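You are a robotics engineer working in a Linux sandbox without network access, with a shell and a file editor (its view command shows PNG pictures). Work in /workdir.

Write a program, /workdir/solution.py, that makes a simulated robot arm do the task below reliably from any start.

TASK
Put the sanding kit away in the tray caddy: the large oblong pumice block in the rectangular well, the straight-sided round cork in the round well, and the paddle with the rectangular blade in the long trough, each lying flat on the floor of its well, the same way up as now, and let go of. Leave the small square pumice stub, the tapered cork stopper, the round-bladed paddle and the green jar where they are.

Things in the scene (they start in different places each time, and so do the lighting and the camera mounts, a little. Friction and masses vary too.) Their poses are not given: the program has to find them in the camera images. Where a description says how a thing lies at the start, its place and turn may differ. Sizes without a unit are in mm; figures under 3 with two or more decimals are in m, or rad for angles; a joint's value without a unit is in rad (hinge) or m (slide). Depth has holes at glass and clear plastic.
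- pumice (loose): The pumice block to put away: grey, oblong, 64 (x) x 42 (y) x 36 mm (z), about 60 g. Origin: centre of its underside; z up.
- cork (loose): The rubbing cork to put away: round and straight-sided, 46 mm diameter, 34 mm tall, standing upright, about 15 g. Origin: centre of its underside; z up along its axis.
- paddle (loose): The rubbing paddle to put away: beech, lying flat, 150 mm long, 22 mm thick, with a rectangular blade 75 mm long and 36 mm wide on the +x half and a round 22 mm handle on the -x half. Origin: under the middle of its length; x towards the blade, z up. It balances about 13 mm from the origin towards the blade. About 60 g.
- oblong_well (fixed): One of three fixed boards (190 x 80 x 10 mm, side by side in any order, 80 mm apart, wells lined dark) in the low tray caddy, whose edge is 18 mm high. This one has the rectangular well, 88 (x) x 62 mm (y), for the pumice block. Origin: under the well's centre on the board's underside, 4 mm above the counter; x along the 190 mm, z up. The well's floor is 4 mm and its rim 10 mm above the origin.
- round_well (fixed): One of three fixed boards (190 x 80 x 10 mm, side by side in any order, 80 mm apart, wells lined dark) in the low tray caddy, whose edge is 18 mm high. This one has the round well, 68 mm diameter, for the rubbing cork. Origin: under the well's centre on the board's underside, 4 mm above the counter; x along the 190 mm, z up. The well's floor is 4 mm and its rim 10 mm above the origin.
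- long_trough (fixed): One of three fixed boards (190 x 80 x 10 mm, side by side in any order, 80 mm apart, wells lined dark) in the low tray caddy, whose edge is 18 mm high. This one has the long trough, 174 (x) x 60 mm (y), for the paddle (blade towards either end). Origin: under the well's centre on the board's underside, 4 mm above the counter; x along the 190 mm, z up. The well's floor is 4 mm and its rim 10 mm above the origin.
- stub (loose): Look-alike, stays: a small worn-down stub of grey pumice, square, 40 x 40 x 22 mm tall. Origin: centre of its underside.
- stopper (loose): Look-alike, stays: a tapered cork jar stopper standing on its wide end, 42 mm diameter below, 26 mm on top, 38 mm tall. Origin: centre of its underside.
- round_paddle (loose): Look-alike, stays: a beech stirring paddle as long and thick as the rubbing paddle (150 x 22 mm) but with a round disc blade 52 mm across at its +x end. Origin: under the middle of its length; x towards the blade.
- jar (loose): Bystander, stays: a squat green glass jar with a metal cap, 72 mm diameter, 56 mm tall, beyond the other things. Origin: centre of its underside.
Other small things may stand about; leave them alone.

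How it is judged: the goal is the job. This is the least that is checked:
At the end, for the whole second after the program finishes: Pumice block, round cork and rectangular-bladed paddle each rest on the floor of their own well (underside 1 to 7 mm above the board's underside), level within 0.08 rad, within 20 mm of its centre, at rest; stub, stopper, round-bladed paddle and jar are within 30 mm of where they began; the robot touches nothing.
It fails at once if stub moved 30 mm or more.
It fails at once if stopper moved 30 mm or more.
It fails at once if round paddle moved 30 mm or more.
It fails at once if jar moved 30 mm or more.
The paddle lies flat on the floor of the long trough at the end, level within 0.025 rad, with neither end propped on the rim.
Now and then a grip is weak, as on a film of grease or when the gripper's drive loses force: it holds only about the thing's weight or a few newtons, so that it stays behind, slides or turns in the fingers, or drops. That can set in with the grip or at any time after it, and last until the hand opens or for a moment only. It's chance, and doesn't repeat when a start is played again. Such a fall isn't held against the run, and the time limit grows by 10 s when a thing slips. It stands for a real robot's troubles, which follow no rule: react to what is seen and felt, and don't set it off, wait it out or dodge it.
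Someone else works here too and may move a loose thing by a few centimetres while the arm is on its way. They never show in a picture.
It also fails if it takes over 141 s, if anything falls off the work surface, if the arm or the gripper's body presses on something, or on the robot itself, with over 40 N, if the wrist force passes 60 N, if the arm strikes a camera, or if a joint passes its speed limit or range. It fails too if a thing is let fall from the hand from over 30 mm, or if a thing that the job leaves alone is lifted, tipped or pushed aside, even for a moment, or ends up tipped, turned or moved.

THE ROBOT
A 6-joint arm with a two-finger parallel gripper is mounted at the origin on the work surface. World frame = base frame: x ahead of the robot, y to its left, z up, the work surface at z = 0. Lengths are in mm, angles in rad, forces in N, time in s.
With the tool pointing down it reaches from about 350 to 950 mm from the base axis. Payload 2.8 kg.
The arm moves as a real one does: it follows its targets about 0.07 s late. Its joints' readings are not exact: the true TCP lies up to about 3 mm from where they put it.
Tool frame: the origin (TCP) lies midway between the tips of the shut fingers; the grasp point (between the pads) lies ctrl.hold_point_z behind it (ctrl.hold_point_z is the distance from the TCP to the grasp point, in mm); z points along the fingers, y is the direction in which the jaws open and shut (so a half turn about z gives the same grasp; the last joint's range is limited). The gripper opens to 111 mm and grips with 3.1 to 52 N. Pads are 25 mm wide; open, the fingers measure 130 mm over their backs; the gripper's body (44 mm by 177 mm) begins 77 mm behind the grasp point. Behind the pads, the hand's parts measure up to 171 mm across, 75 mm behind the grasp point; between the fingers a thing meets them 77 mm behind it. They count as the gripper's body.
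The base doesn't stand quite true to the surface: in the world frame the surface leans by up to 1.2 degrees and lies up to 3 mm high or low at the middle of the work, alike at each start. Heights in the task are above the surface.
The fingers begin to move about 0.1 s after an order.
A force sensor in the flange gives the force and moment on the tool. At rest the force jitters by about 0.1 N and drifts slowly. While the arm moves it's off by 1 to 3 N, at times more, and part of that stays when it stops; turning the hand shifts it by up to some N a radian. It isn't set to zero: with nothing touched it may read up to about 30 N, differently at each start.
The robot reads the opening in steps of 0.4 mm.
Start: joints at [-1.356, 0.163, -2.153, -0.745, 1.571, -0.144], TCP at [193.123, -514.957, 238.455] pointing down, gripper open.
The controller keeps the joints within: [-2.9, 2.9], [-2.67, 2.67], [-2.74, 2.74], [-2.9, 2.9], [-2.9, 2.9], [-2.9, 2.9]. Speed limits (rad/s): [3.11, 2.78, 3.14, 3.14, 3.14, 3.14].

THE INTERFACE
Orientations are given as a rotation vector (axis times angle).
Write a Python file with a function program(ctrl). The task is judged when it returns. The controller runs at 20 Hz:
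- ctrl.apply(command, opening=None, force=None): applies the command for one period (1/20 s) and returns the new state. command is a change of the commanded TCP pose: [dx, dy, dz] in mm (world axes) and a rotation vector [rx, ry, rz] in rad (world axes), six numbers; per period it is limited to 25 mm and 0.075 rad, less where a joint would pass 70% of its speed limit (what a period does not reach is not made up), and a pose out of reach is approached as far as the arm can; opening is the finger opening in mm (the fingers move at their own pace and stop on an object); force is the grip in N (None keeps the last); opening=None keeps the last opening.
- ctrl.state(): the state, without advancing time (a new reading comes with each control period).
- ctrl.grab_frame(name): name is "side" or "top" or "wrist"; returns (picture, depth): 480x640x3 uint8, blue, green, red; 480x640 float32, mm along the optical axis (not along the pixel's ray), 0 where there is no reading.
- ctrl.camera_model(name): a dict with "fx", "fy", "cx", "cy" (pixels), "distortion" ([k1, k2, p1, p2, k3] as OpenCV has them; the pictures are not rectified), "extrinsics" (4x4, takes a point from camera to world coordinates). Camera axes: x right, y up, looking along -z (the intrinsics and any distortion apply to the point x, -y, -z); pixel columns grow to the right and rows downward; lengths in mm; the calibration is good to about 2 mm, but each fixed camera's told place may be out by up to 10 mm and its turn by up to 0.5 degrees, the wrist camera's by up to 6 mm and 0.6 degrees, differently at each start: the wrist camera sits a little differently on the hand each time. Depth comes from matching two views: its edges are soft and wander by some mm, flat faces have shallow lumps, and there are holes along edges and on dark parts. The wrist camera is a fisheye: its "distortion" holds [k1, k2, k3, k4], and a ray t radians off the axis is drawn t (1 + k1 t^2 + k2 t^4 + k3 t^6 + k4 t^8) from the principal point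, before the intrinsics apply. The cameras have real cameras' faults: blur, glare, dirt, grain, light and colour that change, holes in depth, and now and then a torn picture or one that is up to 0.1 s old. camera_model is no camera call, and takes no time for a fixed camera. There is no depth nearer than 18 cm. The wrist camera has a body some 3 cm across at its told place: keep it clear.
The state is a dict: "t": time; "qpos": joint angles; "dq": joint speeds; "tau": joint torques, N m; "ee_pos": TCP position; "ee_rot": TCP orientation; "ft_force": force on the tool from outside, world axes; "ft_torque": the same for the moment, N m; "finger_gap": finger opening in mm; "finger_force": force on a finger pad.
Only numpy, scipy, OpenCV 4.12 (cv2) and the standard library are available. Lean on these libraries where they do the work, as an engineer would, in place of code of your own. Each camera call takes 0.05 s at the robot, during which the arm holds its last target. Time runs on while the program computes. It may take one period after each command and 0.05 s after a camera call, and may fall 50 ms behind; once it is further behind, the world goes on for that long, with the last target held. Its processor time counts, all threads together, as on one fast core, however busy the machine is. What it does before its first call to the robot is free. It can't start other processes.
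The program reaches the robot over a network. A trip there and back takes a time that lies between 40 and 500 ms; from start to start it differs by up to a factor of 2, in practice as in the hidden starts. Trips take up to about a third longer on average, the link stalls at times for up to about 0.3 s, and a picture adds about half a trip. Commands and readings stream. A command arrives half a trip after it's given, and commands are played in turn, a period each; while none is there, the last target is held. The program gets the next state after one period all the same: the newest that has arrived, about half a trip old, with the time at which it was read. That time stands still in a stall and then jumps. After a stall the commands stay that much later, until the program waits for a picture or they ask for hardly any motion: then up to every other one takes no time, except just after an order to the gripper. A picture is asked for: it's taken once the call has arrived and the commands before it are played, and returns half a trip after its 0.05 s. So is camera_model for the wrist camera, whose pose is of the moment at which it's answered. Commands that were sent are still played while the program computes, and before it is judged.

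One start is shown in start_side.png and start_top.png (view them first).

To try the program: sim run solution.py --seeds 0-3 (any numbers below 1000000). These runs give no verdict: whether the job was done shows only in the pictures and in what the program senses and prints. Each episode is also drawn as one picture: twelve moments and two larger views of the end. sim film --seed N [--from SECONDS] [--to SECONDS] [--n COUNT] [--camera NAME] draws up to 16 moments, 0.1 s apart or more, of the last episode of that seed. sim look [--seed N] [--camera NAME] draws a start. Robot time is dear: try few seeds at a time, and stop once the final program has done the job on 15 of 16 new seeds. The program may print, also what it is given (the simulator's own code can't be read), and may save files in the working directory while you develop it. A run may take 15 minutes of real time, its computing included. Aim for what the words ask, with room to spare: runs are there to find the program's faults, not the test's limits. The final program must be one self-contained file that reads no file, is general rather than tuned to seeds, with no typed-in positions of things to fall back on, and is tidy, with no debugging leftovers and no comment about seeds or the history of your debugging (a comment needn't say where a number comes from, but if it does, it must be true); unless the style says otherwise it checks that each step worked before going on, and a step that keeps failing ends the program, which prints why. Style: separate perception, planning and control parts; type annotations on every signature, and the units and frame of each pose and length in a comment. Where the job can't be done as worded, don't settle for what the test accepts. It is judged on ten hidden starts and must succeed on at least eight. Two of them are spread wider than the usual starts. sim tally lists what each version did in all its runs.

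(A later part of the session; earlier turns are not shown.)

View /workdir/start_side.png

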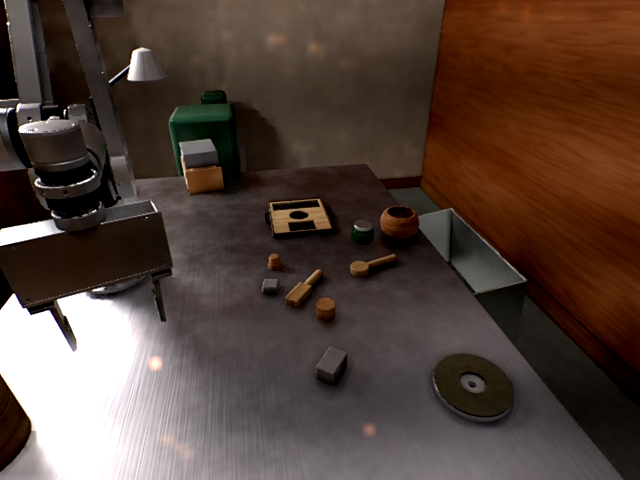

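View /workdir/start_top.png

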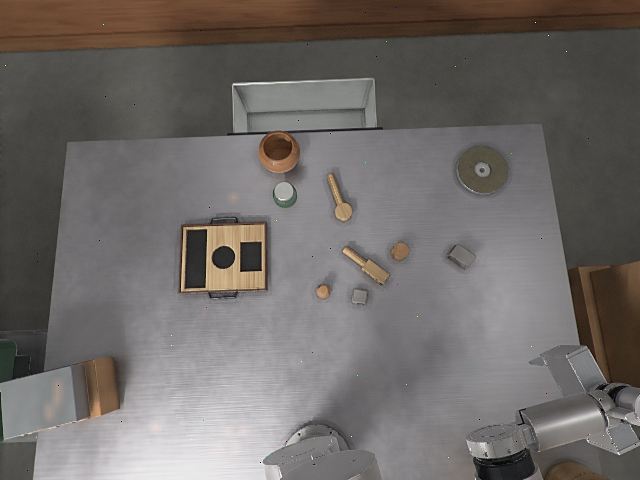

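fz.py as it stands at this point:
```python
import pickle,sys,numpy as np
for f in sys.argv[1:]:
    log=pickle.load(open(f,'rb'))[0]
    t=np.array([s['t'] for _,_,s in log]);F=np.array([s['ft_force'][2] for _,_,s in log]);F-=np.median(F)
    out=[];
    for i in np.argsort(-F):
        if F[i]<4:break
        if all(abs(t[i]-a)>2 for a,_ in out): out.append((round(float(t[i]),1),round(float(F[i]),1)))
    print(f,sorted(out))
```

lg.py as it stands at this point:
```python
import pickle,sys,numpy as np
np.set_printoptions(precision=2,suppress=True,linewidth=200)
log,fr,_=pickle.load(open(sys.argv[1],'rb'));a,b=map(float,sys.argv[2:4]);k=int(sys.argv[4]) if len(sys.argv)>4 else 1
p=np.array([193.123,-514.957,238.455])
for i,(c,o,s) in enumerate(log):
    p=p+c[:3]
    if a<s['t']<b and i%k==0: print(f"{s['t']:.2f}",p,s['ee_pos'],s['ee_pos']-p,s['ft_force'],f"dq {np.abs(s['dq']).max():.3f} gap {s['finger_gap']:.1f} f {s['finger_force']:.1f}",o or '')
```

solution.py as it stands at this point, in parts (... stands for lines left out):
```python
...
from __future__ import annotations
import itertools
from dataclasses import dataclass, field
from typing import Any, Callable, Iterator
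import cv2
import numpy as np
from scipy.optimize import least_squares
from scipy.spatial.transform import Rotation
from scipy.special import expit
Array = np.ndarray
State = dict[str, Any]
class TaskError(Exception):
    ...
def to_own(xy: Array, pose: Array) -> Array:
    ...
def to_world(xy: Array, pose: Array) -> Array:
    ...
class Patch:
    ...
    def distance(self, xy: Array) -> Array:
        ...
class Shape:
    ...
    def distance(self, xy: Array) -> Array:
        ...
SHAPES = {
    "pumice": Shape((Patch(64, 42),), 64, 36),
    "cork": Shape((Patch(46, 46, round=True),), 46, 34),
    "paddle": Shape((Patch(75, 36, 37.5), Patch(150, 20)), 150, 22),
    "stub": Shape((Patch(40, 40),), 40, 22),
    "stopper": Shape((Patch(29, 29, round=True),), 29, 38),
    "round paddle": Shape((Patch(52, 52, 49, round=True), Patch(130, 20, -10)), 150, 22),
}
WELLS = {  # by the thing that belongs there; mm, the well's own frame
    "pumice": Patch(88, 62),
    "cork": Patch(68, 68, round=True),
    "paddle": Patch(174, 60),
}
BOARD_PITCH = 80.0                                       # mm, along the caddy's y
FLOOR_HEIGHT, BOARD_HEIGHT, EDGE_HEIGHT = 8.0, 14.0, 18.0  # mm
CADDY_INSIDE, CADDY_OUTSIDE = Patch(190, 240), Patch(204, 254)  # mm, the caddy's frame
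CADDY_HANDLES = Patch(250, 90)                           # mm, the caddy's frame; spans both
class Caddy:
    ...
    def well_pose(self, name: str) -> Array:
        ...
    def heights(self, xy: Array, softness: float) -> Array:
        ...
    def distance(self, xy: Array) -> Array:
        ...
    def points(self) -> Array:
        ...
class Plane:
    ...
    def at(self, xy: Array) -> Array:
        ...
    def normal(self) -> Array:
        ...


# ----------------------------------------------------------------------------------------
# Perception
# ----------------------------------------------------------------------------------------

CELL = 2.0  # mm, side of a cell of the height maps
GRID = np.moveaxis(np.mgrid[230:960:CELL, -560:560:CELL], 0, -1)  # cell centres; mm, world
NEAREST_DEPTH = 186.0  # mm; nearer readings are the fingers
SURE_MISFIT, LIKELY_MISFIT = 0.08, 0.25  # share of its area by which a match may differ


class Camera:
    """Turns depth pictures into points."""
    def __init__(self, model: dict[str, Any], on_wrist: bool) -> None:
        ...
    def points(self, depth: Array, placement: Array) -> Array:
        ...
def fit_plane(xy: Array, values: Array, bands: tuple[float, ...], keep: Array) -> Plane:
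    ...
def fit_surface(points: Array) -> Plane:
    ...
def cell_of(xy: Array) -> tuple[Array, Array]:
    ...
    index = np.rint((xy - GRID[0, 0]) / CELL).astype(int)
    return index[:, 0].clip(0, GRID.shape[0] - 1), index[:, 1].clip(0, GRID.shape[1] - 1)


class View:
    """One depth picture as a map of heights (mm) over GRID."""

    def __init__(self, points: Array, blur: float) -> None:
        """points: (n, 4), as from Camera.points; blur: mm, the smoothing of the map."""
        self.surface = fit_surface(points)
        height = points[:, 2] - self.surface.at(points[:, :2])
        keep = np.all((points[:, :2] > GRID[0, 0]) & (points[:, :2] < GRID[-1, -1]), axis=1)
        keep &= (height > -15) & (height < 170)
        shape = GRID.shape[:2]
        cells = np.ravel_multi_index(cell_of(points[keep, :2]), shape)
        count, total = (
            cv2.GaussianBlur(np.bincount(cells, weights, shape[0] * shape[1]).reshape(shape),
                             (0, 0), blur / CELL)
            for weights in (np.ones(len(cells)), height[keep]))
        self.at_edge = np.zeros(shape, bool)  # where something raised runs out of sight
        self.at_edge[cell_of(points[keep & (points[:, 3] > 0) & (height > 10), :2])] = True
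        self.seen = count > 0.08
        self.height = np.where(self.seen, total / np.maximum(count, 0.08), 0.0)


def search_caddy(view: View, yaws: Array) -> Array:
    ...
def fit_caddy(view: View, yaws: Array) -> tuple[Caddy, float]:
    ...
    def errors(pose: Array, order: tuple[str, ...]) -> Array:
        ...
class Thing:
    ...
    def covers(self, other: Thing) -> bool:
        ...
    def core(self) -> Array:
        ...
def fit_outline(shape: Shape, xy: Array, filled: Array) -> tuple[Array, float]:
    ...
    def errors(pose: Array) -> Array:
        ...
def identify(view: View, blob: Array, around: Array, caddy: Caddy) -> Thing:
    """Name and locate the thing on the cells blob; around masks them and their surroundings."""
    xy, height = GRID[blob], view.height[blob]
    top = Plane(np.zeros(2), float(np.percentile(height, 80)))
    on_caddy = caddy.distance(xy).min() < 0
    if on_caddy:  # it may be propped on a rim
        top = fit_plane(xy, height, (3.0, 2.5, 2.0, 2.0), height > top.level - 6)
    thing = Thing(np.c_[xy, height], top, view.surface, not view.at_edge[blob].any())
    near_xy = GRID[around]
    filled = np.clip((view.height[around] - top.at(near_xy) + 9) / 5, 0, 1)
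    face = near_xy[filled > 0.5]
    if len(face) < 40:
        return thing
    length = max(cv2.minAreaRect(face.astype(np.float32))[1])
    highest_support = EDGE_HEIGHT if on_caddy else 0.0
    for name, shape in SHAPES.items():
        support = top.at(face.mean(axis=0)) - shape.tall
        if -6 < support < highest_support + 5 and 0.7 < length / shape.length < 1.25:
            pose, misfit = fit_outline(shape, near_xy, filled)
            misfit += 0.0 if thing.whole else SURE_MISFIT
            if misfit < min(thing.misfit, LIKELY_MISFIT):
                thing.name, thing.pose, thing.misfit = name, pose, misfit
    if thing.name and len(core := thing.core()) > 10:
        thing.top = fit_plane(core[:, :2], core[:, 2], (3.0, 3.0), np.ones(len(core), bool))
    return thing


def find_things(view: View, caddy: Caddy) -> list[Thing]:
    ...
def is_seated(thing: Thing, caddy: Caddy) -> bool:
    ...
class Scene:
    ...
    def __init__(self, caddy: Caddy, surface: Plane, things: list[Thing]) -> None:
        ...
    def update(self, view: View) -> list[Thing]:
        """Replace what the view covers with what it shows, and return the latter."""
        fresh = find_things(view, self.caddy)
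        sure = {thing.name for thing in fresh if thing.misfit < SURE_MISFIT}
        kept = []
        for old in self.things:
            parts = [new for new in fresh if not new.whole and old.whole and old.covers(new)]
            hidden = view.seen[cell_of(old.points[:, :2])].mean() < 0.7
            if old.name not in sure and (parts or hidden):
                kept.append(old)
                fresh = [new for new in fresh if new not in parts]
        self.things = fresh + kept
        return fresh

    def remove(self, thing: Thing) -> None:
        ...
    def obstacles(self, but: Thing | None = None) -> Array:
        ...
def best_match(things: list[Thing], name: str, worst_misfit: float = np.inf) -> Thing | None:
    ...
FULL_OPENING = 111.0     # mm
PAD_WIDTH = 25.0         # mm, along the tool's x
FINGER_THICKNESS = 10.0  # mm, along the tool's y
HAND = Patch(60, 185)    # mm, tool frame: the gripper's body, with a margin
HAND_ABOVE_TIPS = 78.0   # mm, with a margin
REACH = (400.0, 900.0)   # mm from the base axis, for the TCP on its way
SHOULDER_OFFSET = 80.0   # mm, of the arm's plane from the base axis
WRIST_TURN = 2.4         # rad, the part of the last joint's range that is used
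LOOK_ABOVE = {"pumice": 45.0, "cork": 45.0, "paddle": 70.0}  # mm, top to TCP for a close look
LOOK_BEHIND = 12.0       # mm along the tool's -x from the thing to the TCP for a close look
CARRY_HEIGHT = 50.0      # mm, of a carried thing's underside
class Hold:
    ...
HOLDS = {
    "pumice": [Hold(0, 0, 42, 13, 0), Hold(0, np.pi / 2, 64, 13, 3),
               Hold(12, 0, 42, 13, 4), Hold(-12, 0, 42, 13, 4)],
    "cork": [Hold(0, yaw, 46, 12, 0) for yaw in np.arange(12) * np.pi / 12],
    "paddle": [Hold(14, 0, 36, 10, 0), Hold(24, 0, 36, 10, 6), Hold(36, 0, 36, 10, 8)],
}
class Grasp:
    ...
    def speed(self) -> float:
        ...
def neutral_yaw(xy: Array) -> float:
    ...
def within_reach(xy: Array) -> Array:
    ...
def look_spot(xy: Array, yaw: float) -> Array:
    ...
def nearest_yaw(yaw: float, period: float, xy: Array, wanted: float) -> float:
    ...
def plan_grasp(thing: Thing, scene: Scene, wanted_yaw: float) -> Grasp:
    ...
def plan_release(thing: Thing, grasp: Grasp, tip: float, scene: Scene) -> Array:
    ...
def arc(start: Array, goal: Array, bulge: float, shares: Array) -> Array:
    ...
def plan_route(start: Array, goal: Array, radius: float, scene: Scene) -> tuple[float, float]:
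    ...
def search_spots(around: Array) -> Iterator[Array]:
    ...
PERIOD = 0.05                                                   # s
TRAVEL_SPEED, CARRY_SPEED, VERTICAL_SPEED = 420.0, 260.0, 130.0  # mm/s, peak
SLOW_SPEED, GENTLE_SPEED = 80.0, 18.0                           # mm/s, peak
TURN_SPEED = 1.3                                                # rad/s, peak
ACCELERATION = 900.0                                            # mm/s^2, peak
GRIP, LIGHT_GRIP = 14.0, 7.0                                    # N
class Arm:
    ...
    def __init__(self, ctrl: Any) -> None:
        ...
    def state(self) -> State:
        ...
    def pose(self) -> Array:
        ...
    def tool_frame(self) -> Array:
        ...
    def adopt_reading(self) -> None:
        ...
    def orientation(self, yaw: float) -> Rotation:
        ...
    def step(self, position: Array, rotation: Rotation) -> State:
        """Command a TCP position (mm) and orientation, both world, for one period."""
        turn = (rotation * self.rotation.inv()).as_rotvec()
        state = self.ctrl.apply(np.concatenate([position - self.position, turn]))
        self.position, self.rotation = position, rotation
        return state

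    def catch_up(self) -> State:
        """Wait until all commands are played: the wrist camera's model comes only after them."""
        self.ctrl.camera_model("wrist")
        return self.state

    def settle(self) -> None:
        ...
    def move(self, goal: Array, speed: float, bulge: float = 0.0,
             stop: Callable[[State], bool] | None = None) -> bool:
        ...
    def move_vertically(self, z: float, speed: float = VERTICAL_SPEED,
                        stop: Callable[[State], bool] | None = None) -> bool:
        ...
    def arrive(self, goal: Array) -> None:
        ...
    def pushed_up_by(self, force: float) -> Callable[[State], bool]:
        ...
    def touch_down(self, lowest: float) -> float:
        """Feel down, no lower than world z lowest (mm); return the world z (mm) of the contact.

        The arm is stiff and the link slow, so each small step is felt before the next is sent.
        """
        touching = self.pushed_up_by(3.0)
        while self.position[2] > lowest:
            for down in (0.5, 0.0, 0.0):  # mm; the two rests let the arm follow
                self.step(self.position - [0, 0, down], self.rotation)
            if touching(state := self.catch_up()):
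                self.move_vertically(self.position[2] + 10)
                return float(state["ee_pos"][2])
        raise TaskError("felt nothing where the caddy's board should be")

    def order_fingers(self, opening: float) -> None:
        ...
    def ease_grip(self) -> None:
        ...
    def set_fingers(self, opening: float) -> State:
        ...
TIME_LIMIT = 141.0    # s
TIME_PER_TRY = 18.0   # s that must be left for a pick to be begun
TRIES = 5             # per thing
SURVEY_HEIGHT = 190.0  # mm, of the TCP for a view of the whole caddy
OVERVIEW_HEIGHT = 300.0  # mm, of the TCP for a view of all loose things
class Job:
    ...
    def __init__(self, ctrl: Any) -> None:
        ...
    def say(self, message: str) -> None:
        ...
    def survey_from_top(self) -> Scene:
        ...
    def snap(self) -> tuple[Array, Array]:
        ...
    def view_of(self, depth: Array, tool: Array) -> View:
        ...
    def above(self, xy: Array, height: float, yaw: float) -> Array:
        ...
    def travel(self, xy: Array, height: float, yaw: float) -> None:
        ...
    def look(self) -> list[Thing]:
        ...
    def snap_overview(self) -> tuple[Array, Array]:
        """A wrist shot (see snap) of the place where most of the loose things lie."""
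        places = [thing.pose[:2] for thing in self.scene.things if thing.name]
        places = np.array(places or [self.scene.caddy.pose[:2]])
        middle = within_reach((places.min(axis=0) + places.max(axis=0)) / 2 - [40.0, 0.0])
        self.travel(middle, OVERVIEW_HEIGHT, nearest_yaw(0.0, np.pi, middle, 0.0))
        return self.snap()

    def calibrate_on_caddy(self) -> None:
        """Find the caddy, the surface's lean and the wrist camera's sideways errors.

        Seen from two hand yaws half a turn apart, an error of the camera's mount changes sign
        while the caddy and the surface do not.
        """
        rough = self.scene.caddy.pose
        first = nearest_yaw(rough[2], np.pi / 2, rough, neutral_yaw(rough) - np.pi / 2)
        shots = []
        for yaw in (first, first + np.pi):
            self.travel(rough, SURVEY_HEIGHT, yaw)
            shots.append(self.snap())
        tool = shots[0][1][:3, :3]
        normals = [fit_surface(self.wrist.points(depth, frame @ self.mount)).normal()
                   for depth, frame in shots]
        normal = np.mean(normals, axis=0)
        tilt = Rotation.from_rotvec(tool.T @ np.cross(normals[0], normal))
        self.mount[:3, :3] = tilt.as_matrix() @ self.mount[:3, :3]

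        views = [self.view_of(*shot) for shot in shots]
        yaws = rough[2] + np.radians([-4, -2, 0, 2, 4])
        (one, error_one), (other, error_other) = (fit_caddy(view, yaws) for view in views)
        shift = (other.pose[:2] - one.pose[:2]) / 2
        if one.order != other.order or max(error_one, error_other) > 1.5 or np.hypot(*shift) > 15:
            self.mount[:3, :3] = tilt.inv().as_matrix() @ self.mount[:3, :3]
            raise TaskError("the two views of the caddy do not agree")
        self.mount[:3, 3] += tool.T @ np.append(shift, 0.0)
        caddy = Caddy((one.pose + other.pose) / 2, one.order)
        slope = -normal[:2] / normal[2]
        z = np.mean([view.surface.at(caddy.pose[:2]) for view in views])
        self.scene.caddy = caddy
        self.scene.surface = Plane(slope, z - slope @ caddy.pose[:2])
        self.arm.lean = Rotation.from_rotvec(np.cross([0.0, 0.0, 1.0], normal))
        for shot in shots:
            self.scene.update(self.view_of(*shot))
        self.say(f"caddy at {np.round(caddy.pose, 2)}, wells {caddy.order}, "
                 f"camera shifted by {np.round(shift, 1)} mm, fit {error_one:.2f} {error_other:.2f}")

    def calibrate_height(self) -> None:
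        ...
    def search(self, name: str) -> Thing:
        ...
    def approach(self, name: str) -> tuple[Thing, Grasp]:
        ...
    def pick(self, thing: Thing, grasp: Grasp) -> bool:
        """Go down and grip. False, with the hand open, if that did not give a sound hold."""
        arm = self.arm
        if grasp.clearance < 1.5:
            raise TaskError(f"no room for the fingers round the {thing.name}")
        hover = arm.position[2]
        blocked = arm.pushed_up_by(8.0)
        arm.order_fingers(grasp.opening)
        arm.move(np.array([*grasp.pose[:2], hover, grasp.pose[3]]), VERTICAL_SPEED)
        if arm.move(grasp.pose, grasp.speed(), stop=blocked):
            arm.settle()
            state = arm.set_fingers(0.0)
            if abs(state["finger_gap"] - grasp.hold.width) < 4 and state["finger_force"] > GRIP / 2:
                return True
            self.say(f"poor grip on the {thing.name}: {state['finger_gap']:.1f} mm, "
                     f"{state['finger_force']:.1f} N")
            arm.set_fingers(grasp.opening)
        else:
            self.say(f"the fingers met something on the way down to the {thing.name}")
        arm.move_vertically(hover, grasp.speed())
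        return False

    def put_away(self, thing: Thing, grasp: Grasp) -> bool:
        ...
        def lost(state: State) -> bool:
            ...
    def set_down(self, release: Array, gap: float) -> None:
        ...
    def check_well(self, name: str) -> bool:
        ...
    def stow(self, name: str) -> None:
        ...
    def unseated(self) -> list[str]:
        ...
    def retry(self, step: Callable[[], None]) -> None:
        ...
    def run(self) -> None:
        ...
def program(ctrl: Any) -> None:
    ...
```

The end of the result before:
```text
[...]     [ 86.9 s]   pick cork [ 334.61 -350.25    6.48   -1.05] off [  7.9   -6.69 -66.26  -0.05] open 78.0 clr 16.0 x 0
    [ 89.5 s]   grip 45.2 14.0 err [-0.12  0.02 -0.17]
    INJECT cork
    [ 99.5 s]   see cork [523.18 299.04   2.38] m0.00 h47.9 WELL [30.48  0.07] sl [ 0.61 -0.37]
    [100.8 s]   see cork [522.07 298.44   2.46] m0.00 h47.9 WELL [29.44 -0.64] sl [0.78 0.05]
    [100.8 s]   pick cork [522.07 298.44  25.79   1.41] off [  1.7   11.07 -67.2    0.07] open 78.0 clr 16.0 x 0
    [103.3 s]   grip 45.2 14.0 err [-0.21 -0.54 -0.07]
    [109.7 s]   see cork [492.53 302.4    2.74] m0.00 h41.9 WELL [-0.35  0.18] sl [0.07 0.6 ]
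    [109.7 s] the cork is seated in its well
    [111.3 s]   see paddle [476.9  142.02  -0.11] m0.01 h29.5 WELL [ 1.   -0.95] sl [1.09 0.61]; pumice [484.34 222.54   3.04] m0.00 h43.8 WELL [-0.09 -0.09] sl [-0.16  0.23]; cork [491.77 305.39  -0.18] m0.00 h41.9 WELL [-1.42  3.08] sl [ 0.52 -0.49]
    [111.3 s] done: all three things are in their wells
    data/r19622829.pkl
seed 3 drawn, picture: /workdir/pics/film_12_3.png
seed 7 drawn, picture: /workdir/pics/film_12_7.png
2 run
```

```bash
cd /workdir; python3 fz.py data/r196*.pkl; python3 lg.py data/r19610549.pkl 21.9 23.4; cat > ov.py <<'E'
import pickle,sys,numpy as np,cv2
from solution import *
np.set_printoptions(precision=1,suppress=True)
for f in sys.argv[1:]:
    log,fr,mod=pickle.load(open(f,'rb'))
    m=mod['top'];cam=Camera(m,False)
    v=View(np.vstack([cam.points(x[2],m['extrinsics']) for x in fr[:2]]),2.5)
    cad,e=fit_caddy(v,np.radians(np.arange(-90,90,6)))
    print(f,[(x.name or '-',x.points[:,:2].mean(0),round(x.misfit,2),round(float(x.top.at(x.points[:,:2].mean(0))))) for x in find_things(v,cad)])
h=cv2.applyColorMap(np.clip(v.height*5+20,0,255).astype(np.uint8),cv2.COLORMAP_TURBO)[::-1,::-1]
cv2.imwrite('m.png',np.hstack([fr[0][1],fr[2][1],cv2.resize(h,None,fx=480/h.shape[0],fy=480/h.shape[0])]))
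E
python3 ov.py data/r192*.pkl data/r193*.pkl data/r19622829.pkl
```

View /workdir/m.png

```text
data/r19610549.pkl [(23.1, 26.5), (67.4, 6.4)]
data/r19622829.pkl [(22.4, 24.6), (71.2, 5.0)]
22.03 [475.33 201.33  13.11] [475.15 201.19  13.34] [-0.18 -0.14  0.23] [4.15 0.13 0.04] dq 0.016 gap 0.4 f 0.0 
22.13 [475.33 201.33  13.11] [475.41 201.27  13.56] [ 0.08 -0.06  0.45] [4.34 0.15 0.14] dq 0.002 gap 0.4 f 0.0 
22.17 [475.33 201.33  13.11] [475.43 201.27  13.57] [ 0.1  -0.06  0.46] [ 4.15 -0.18  0.17] dq 0.002 gap 0.4 f 0.0 
22.42 [475.33 201.33  12.61] [475.09 201.19  12.94] [-0.24 -0.14  0.33] [ 3.77 -0.18  0.44] dq 0.024 gap 0.4 f 0.0 
22.48 [475.33 201.33  12.61] [475.34 201.24  13.14] [ 0.01 -0.09  0.54] [4.17 0.12 0.45] dq 0.008 gap 0.4 f 0.0 
22.52 [475.33 201.33  12.61] [475.34 201.24  13.15] [ 0.01 -0.08  0.54] [ 4.31 -0.34  0.79] dq 0.001 gap 0.4 f 0.0 
22.72 [475.33 201.33  12.11] [475.08 201.17  12.54] [-0.26 -0.16  0.44] [-2.84 -2.08  7.73] dq 0.008 gap 0.4 f 3.7 
22.77 [475.33 201.33  12.11] [475.08 201.17  12.53] [-0.26 -0.16  0.43] [-4.49 -2.72  9.8 ] dq 0.001 gap 0.4 f 4.8 
22.82 [475.33 201.33  12.11] [475.09 201.18  12.54] [-0.24 -0.15  0.43] [-4.71 -2.72  9.72] dq 0.001 gap 0.4 f 4.8 
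23.06 [475.33 201.33  13.06] [475.14 201.19  12.48] [-0.19 -0.14 -0.58] [-18.91  -6.75  26.61] dq 0.003 gap 0.4 f 13.3 
23.08 [475.33 201.33  15.56] [475.14 201.19  12.47] [-0.19 -0.14 -3.09] [-18.91  -7.01  26.77] dq 0.001 gap 0.4 f 13.3 
23.16 [475.33 201.33  18.65] [475.14 201.19  12.48] [-0.19 -0.14 -6.17] [-19.07  -6.96  26.63] dq 0.001 gap 0.4 f 13.3 
23.19 [475.33 201.33  21.15] [475.14 201.19  12.48] [-0.2  -0.14 -8.67] [-18.93  -6.91  26.41] dq 0.002 gap 0.4 f 13.3 
23.24 [475.33 201.33  22.11] [475.14 201.2   12.48] [-0.19 -0.13 -9.63] [-19.02  -6.8   26.53] dq 0.001 gap 0.4 f 13.3 
23.39 [475.33 201.33  23.04] [475.68 201.33  15.5 ] [ 0.35  0.   -7.55] [ 4.1  -0.14 -0.57] dq 0.197 gap 0.4 f 0.0 
data/r19278354.pkl [('-', array([257.6, 547.1]), inf, 99), ('stub', array([ 427.1, -172. ]), 0.1, 23), ('stopper', array([426.6, -66.2]), 0.05, 38), ('pumice', array([ 515.1, -218.8]), 0.13, 35), ('round paddle', array([539. , -80.8]), 0.17, 21), ('cork', array([ 530.8, -496.6]), 0.16, 35), ('paddle', array([ 618.6, -187.5]), 0.12, 21), ('-', array([ 796.8, -519.2]), inf, 19), ('-', array([768.7,  -0.1]), inf, 55), ('-', array([802.4, 158.9]), inf, 60), ('-', array([ 855.9, -125.6]), inf, 24)]
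data/r19288475.pkl [('-', array([255.7, 550. ]), inf, 74), ('pumice', array([ 425.3, -269.9]), 0.14, 38), ('stopper', array([ 435. , -348.7]), 0.05, 38), ('stub', array([ 471.3, -139.8]), 0.08, 24), ('cork', array([510.6, -60.7]), 0.08, 35), ('paddle', array([ 669.7, -173. ]), 0.14, 22), ('round paddle', array([743.2,   1.8]), 0.19, 23), ('-', array([ 787.5, -516.8]), inf, 19), ('-', array([752.4, -87.9]), inf, 57), ('-', array([872.9, 123.9]), inf, 61)]
data/r19288697.pkl [('-', array([242.5, 554.5]), inf, 58), ('pumice', array([ 326.9, -337.3]), 0.2, 36), ('stopper', array([ 455.2, -106.3]), 0.13, 38), ('stopper', array([467.3,  22.7]), 0.23, 34), ('stub', array([ 476.4, -248.6]), 0.14, 21), ('round paddle', array([ 582.3, -297.8]), 0.11, 20), ('paddle', array([ 691.8, -137.7]), 0.06, 21), ('-', array([701.5,  21.1]), inf, 56), ('-', array([ 788.4, -507.9]), inf, 20), ('-', array([823.1, 177.3]), inf, 60), ('-', array([ 845.4, -105.1]), inf, 23)]
data/r19294357.pkl [('-', array([256.4, 550.5]), inf, 70), ('pumice', array([ 397.9, -347.9]), 0.17, 36), ('stub', array([407.9, -12.3]), 0.19, 23), ('stopper', array([ 436.5, -170.9]), 0.17, 39), ('cork', array([ 504.4, -365.5]), 0.18, 34), ('round paddle', array([539.7, -46.2]), 0.13, 21), ('paddle', array([ 607.9, -159.2]), 0.11, 21), ('-', array([732.9,  38.8]), inf, 56), ('-', array([ 804.2, -516.2]), inf, 21), ('-', array([869. ,  51.5]), inf, 61), ('-', array([ 859.9, -119.2]), inf, 25)]
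data/r19324443.pkl [('-', array([255.9, 550.1]), inf, 78), ('stopper', array([ 415. , -343.9]), 0.02, 38), ('stub', array([443.4, -40.4]), 0.19, 23), ('pumice', array([ 487.1, -124.1]), 0.2, 36), ('round paddle', array([ 545.4, -239.6]), 0.09, 22), ('cork', array([ 534.6, -308.5]), 0.15, 33), ('paddle', array([612.4, -97.3]), 0.07, 22), ('-', array([ 791.7, -517.2]), inf, 20), ('-', array([761.1, -45.8]), inf, 56), ('-', array([869.9,  60.6]), inf, 61)]
data/r19330283.pkl [('-', array([251.6, 547.7]), inf, 100), ('-', array([396.5,   1. ]), inf, 21), ('pumice', array([444.2, -88.1]), 0.16, 35), ('stopper', array([ 456.7, -384.1]), 0.24, 37), ('cork', array([ 516.5, -276.4]), 0.17, 33), ('paddle', array([ 591.8, -183.8]), 0.03, 21), ('round paddle', array([564.5, -80.7]), 0.05, 22), ('-', array([ 795., -516.]), inf, 20), ('-', array([766.6,  45.1]), inf, 57), ('-', array([860.4, 177.2]), inf, 60), ('-', array([ 850.9, -122. ]), inf, 25)]
data/r19622829.pkl [('-', array([253.9, 549.9]), inf, 76), ('-', array([ 336.2, -357.4]), inf, 35), ('stopper', array([ 418.9, -421.9]), 0.07, 37), ('paddle', array([ 530.6, -420. ]), 0.08, 20), ('pumice', array([ 498.8, -265. ]), 0.25, 36), ('stub', array([486.6, -64.8]), 0.11, 24), ('round paddle', array([ 612.7, -114. ]), 0.18, 21), ('-', array([757.1,   3. ]), inf, 56), ('-', array([ 798.6, -516.5]), inf, 21), ('-', array([821.7, 148.6]), inf, 61), ('-', array([ 853.7, -120.3]), inf, 26)]
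```

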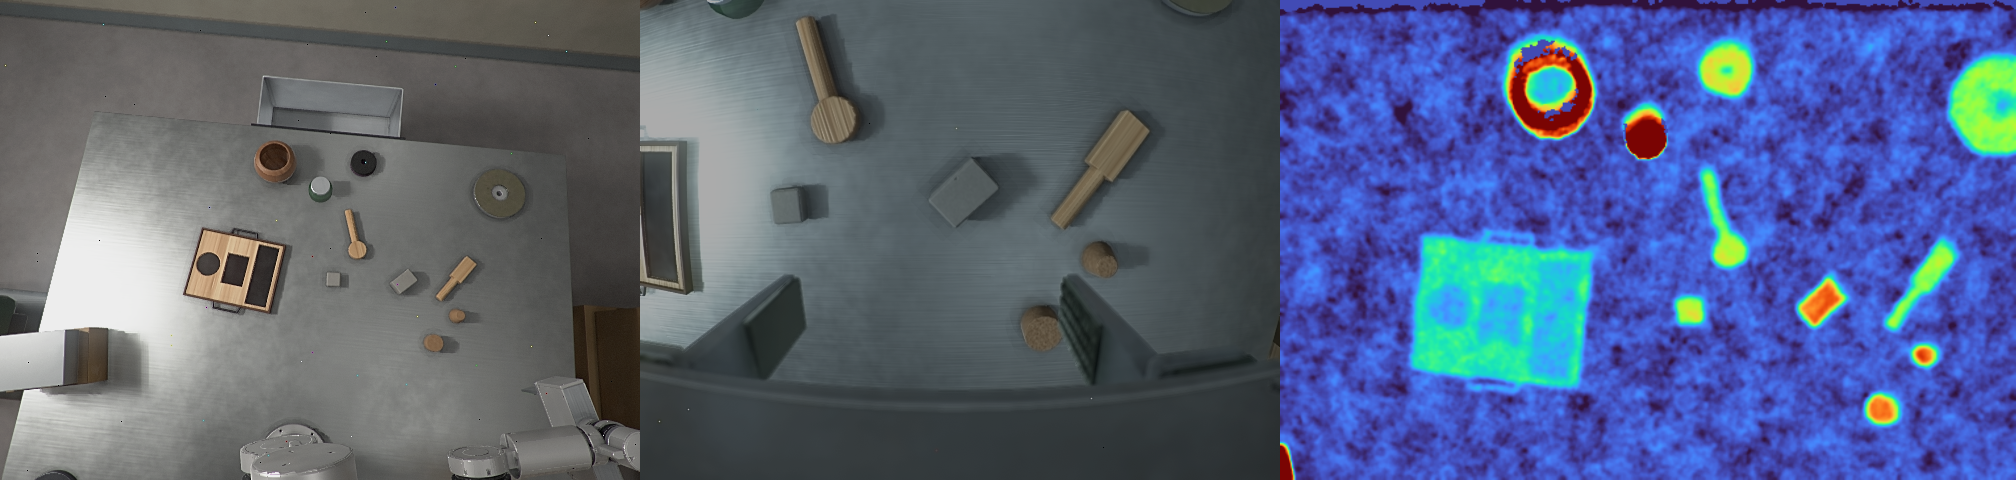

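```bash
cd /workdir; python3 - <<'E'
exec(open('ed.py').read())
rep("np.mgrid[230:960:CELL, -560:560:CELL]","np.mgrid[200:960:CELL, -620:560:CELL]")
rep('''    def __init__(self, points: Array, blur: float) -> None:
        """points: (n, 4), as from Camera.points; blur: mm, the smoothing of the map."""
''','''    def __init__(self, points: Array, coarse: bool) -> None:
        """points: (n, 4), as from Camera.points; coarse: taken from far off."""
        self.coarse = coarse
        blur = 2.5 if coarse else 1.2  # mm
''')
rep("blur=2.5","coarse=True");rep("blur=1.2","coarse=False")
rep("""    filled = np.clip((view.height[around] - top.at(near_xy) + 9) / 5, 0, 1)
""","""    # The outline is taken just under the top, or at half height where blur would shrink that.
    outline = top.at(near_xy) * 0.55 if view.coarse else top.at(near_xy) - 6.5
    filled = np.clip(0.5 + (view.height[around] - outline) / 5, 0, 1)
""")
rep("""            parts = [new for new in fresh if not new.whole and old.whole and old.covers(new)]
""","""            parts = [new for new in fresh if old.whole and not new.whole
                     and old.misfit <= new.misfit and old.covers(new)]
""")
between("            for down in (0.5","                self.move_vertically(self.position[2] + 10)","""            self.step(self.position - [0, 0, 0.5], self.rotation)
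            self.catch_up()
            for _ in range(2):  # the arm follows its target late
                state = self.ctrl.apply(np.zeros(6))
            if touching(state):
""")
rep("""    def catch_up(self) -> State:""","""    def catch_up(self) -> State:""")
rep("grasp.hold.width) < 4 and","grasp.hold.width) < 6 and")
rep("""from_rotvec(np.cross([0.0""","""from_rotvec(np.cross([0.0""")
rep("""        places = [thing.pose[:2] for thing in self.scene.things if thing.name]
""","""        places = [thing.pose[:2] for thing in self.scene.things if thing.name in WELLS]
""")
save()
E
sed -i 's/,2.5)/,True)/' ov.py; python3 ov.py data/r192*.pkl data/r193*.pkl data/r19622829.pkl | sed "s/('-'[^)]*)[^)]*),\?//g"; sim run dbg.py --seeds 8-15 > o1.txt; grep -v -e '  grip' -e 'see ' -e 'seated in' o1.txt | cut -c1-220
```

```text
data/r19278354.pkl [ ('stub', array([ 426.9, -171.9]), 0.03, 22), ('stopper', array([426.5, -66. ]), 0.09, 38), ('pumice', array([ 515.1, -218.8]), 0.02, 35), ('round paddle', array([539. , -80.8]), 0.03, 21), ('cork', array([ 530.8, -496.6]), 0.06, 35), ('paddle', array([ 618.8, -187.8]), 0.02, 20),    ]
data/r19288475.pkl [ ('pumice', array([ 425.3, -269.8]), 0.02, 37), ('stopper', array([ 435. , -348.7]), 0.06, 38), ('stub', array([ 471.4, -139.8]), 0.02, 24), ('cork', array([510.4, -60.9]), 0.03, 34), ('paddle', array([ 669.7, -172.8]), 0.02, 21), ('round paddle', array([743.5,   1.7]), 0.02, 23),   ]
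data/r19288697.pkl [ ('pumice', array([ 326.9, -337.2]), 0.0, 36), ('stopper', array([ 455.2, -106.3]), 0.06, 38), ('cork', array([467.4,  22.6]), 0.03, 33), ('stub', array([ 476.5, -248.6]), 0.04, 21), ('round paddle', array([ 582.7, -297.7]), 0.02, 20), ('paddle', array([ 691.9, -137.7]), 0.03, 22),    ]
data/r19294357.pkl [ ('pumice', array([ 397.8, -347.9]), 0.02, 36), ('stub', array([408.1, -11.8]), 0.03, 23), ('stopper', array([ 436.5, -171. ]), 0.02, 39), ('cork', array([ 504.4, -365.5]), 0.03, 34), ('round paddle', array([539.9, -46. ]), 0.04, 21), ('paddle', array([ 608. , -159.2]), 0.02, 21),    ]
data/r19324443.pkl [ ('stopper', array([ 415. , -343.9]), 0.13, 38), ('stub', array([443.4, -40.4]), 0.05, 22), ('pumice', array([ 487.2, -124.2]), 0.01, 36), ('round paddle', array([ 545.7, -239.8]), 0.01, 22), ('cork', array([ 534.6, -308.4]), 0.0, 33), ('paddle', array([612.5, -97.4]), 0.01, 22),   ]
data/r19330283.pkl [ ('stub', array([396.5,   1. ]), 0.08, 21), ('pumice', array([444.2, -88.1]), 0.01, 35), ('stopper', array([ 456.7, -384.1]), 0.03, 37), ('cork', array([ 516.4, -276.4]), 0.0, 33), ('paddle', array([ 591.8, -183.8]), 0.01, 21), ('round paddle', array([564.4, -80.7]), 0.0, 22),    ]
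data/r19622829.pkl [ ('cork', array([ 336.2, -357.3]), 0.01, 34), ('stopper', array([ 419. , -421.7]), 0.07, 37), ('paddle', array([ 530.7, -420. ]), 0.02, 20), ('pumice', array([ 498.7, -265. ]), 0.01, 36), ('stub', array([486.6, -64.8]), 0.02, 24), ('round paddle', array([ 612.7, -114. ]), 0.04, 21),    ]
seed 8: ran (66.65 s, 1.12 s of it while the program computed)
  peaks (forces smoothed over 0.04 s; joint_speed as a share of its limit): {'wrist_N': 28.22, 'joint_speed': 0.62}; upsets: ['pumice was moved 16 mm at 36.5 s']
  printed:
    [ 10.6 s] caddy at [526.46 149.41   0.11], wells ('paddle', 'cork', 'pumice'), camera shifted by [-2.8 -2. ] mm, fit 0.74 0.77
    [ 23.3 s] board felt -2.4 mm from where it was seen
    [ 25.6 s]   pick paddle [608.57 -54.7   10.45  -0.19] off [ -4.55   5.07 -81.1    0.  ] open 68.0 clr 16.0 x 14
    [ 37.7 s]   pick pumice [ 351.16 -389.5     6.84   -0.37] off [ 19.06  16.09 -67.23  -0.02] open 74.0 clr 16.0 x 0
    [ 52.6 s]   pick cork [ 408.66 -110.07    7.77   -0.79] off [  9.55  -9.16 -67.12  -0.1 ] open 78.0 clr 16.0 x 0
    [ 65.2 s] done: all three things are in their wells
    data/r19712048.pkl
seed 9: ran (82.28 s, 0.81 s of it while the program computed)
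  peaks (forces smoothed over 0.04 s; joint_speed as a share of its limit): {'wrist_N': 36.22, 'joint_speed': 0.58}; upsets: ['pumice was moved 22 mm at 25.7 s']
  printed:
    [ 10.6 s] caddy at [519.3  249.54   0.11], wells ('cork', 'pumice', 'paddle'), camera shifted by [ 2.4 -0.7] mm, fit 0.66 0.75
    [ 23.4 s] board felt -4.0 mm from where it was seen
    [ 27.2 s]   pick paddle [ 567.47 -389.15    8.19    0.27] off [ 24.23   6.2  -80.64   0.01] open 68.0 clr 16.0 x 14
    [ 45.3 s]   pick pumice [ 475.31 -254.49    9.58   -2.45] off [-25.86 -19.22 -68.46   0.01] open 74.0 clr 16.0 x 0
    [ 48.0 s] poor grip on the pumice: 42.2 mm, 1.9 N
    [ 50.6 s]   pick pumice [ 475.79 -254.42    9.51   -2.45] off [ -8.76  -7.59 -68.31  -0.  ] open 74.0 clr 16.0 x 0
    [ 53.1 s] poor grip on the pumice: 41.8 mm, 4.0 N
    [ 55.8 s]   pick pumice [ 476.13 -254.61    9.48   -2.45] off [ -8.92  -7.81 -68.32  -0.  ] open 74.0 clr 16.0 x 0
    [ 68.9 s]   pick cork [ 556.83 -128.81   10.73   -0.53] off [ 10.21  -7.38 -66.77   0.01] open 78.0 clr 16.0 x 0
    [ 80.9 s] done: all three things are in their wells
    data/r19722339.pkl
seed 10: ran (81.14 s, 1.32 s of it while the program computed)
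  peaks (forces smoothed over 0.04 s; joint_speed as a share of its limit): {'wrist_N': 29.82, 'joint_speed': 0.59}
  printed:
    [ 11.9 s] caddy at [493.02 150.54  -0.14], wells ('paddle', 'cork', 'pumice'), camera shifted by [-4.  -3.2] mm, fit 0.79 0.78
    [ 22.3 s] board felt +1.8 mm from where it was seen
    [ 25.5 s]   pick paddle [ 553.   -278.15    8.22    0.18] off [ -1.89  -1.68 -81.21   0.  ] open 68.0 clr 16.0 x 14
    [ 28.4 s] poor grip on the paddle: 36.1 mm, 2.6 N
    [ 31.5 s]   pick paddle [ 553.4  -278.67    8.23    0.18] off [ -1.57  -0.87 -81.28  -0.  ] open 68.0 clr 16.0 x 14
    [ 44.9 s]   pick pumice [ 522.03 -153.81   10.83   -0.96] off [  7.38 -11.01 -67.97   0.02] open 74.0 clr 16.0 x 0
    [ 47.6 s] poor grip on the pumice: 42.2 mm, 2.3 N
    [ 50.6 s]   pick pumice [ 521.74 -153.7    10.74   -0.94] off [  6.6   -9.71 -68.04   0.02] open 74.0 clr 16.0 x 0
    [ 65.7 s]   pick cork [ 526.   -399.19    9.15   -1.21] off [  2.45  -9.06 -66.53   0.08] open 78.0 clr 16.0 x 0
    [ 79.7 s] done: all three things are in their wells
    data/r19720822.pkl
seed 11: ran (67.35 s, 1.19 s of it while the program computed)
  peaks (forces smoothed over 0.04 s; joint_speed as a share of its limit): {'wrist_N': 10.37, 'joint_speed': 0.54}
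  printed:
    [ 12.1 s] caddy at [574.75 140.93  -0.19], wells ('pumice', 'paddle', 'cork'), camera shifted by [-0.6 -4.7] mm, fit 0.82 0.78
    [ 23.3 s] board felt +1.4 mm from where it was seen
    [ 26.3 s]   pick paddle [ 551.54 -159.19    8.57    0.15] off [ 25.86   3.07 -81.18  -0.  ] open 68.0 clr 16.0 x 14
    [ 39.4 s]   pick pumice [542.66 -68.94  11.82   0.5 ] off [ 10.54   9.36 -67.78  -0.01] open 74.0 clr 16.0 x 0
    [ 51.8 s]   pick cork [ 523.69 -239.96    9.89   -0.73] off [  8.1   -6.08 -66.59   0.  ] open 78.0 clr 16.0 x 0
    [ 66.0 s] done: all three things are in their wells
    data/r19712273.pkl
seed 12: ran (74.58 s, 1.08 s of it while the program computed)
  peaks (forces smoothed over 0.04 s; joint_speed as a share of its limit): {'wrist_N': 16.99, 'joint_speed': 0.56}
  printed:
    [ 11.2 s] caddy at [462.79 343.48  -0.13], wells ('cork', 'paddle', 'pumice'), camera shifted by [0.3 2. ] mm, fit 0.74 0.76
    [ 24.1 s] board felt -5.2 mm from where it was seen
    [ 27.6 s]   pick paddle [ 676.79 -195.16   11.32   -1.08] off [ -1.53   1.48 -80.6    0.  ] open 68.0 clr 16.0 x 14
    [ 44.0 s]   pick pumice [ 426.04 -323.14    8.49   -2.19] off [ -4.97  -8.3  -67.81   0.02] open 74.0 clr 16.0 x 0
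    [ 60.1 s]   pick cork [ 451.9  -204.55    8.58   -1.39] off [  3.92 -11.57 -66.73   0.04] open 78.0 clr 16.0 x 0
    [ 73.2 s] done: all three things are in their wells
    data/r19759882.pkl
seed 13: ran (70.28 s, 1.01 s of it while the program computed)
  peaks (forces smoothed over 0.04 s; joint_speed as a share of its limit): {'wrist_N': 19.63, 'joint_speed': 0.61}; upsets: ['pumice was moved 32 mm at 24.9 s']
  printed:
    [ 10.9 s] caddy at [486.94 312.24  -0.1 ], wells ('cork', 'pumice', 'paddle'), camera shifted by [ 1.9 -1.4] mm, fit 0.78 0.81
    [ 23.3 s] board felt -3.7 mm from where it was seen
    [ 26.5 s]   pick paddle [ 609.32 -151.43    9.68    0.62] off [ 21.42  14.25 -80.8    0.01] open 68.0 clr 16.0 x 14
    [ 42.6 s]   pick pumice [427.55 -80.52   9.28  -2.31] off [-23.46 -36.41 -68.9    0.  ] open 74.0 clr 16.0 x 0
    [ 56.4 s]   pick cork [ 396.27 -188.49    7.27   -1.13] off [  7.46  -7.95 -66.98  -0.01] open 78.0 clr 16.0 x 0
    [ 68.8 s] done: all three things are in their wells
    data/r19758199.pkl
seed 14: ran (77.73 s, 1.02 s of it while the program computed)
  peaks (forces smoothed over 0.04 s; joint_speed as a share of its limit): {'wrist_N': 19.95, 'joint_speed': 0.62}
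  printed:
    [ 11.7 s] caddy at [612.8  275.31   0.14], wells ('paddle', 'cork', 'pumice'), camera shifted by [ 2.6 -3.1] mm, fit 0.79 0.78
    [ 27.3 s] board felt -2.3 mm from where it was seen
    [ 30.9 s]   pick paddle [507.37   9.4    8.22  -1.39] off [  0.33   1.04 -82.35   0.  ] open 68.0 clr 16.0 x 14
    [ 45.5 s]   pick pumice [ 484.84 -250.18    9.79   -0.06] off [ 12.1    0.69 -68.45  -0.02] open 74.0 clr 13.6 x 0
    [ 61.8 s]   pick cork [ 458.02 -169.76    8.49   -0.05] off [ 12.07  -0.84 -67.67   0.03] open 78.0 clr 16.0 x 0
    [ 76.3 s] done: all three things are in their wells
    data/r19769978.pkl
seed 15: ran (65.86 s, 0.99 s of it while the program computed)
  peaks (forces smoothed over 0.04 s; joint_speed as a share of its limit): {'wrist_N': 4.42, 'joint_speed': 0.54}
  printed:
    [ 10.9 s] caddy at [597.35 132.56  -0.19], wells ('pumice', 'cork', 'paddle'), camera shifted by [-4.8  2.7] mm, fit 0.67 0.74
    [ 23.6 s] board felt -4.9 mm from where it was seen
    [ 26.8 s]   pick paddle [ 551.4  -309.32    8.35    0.21] off [ 25.85   5.63 -80.87   0.  ] open 68.0 clr 16.0 x 14
    [ 40.6 s]   pick pumice [ 567.34 -164.24   11.99   -1.43] off [  2.06 -12.84 -67.88  -0.02] open 74.0 clr 16.0 x 0
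    [ 52.2 s]   pick cork [569.1  -73.33  11.22  -0.29] off [ 11.    -0.47 -66.96   0.01] open 78.0 clr 16.0 x 0
    [ 64.5 s] done: all three things are in their wells
    data/r19767314.pkl
seed 8 drawn, picture: /workdir/pics/film_20_8.png
seed 9 drawn, picture: /workdir/pics/film_20_9.png
seed 10 drawn, picture: /workdir/pics/film_20_10.png
seed 11 drawn, picture: /workdir/pics/film_20_11.png
seed 12 drawn, picture: /workdir/pics/film_20_12.png
seed 13 drawn, picture: /workdir/pics/film_20_13.png
seed 14 drawn, picture: /workdir/pics/film_20_14.png
seed 15 drawn, picture: /workdir/pics/film_20_15.png
8 run
```

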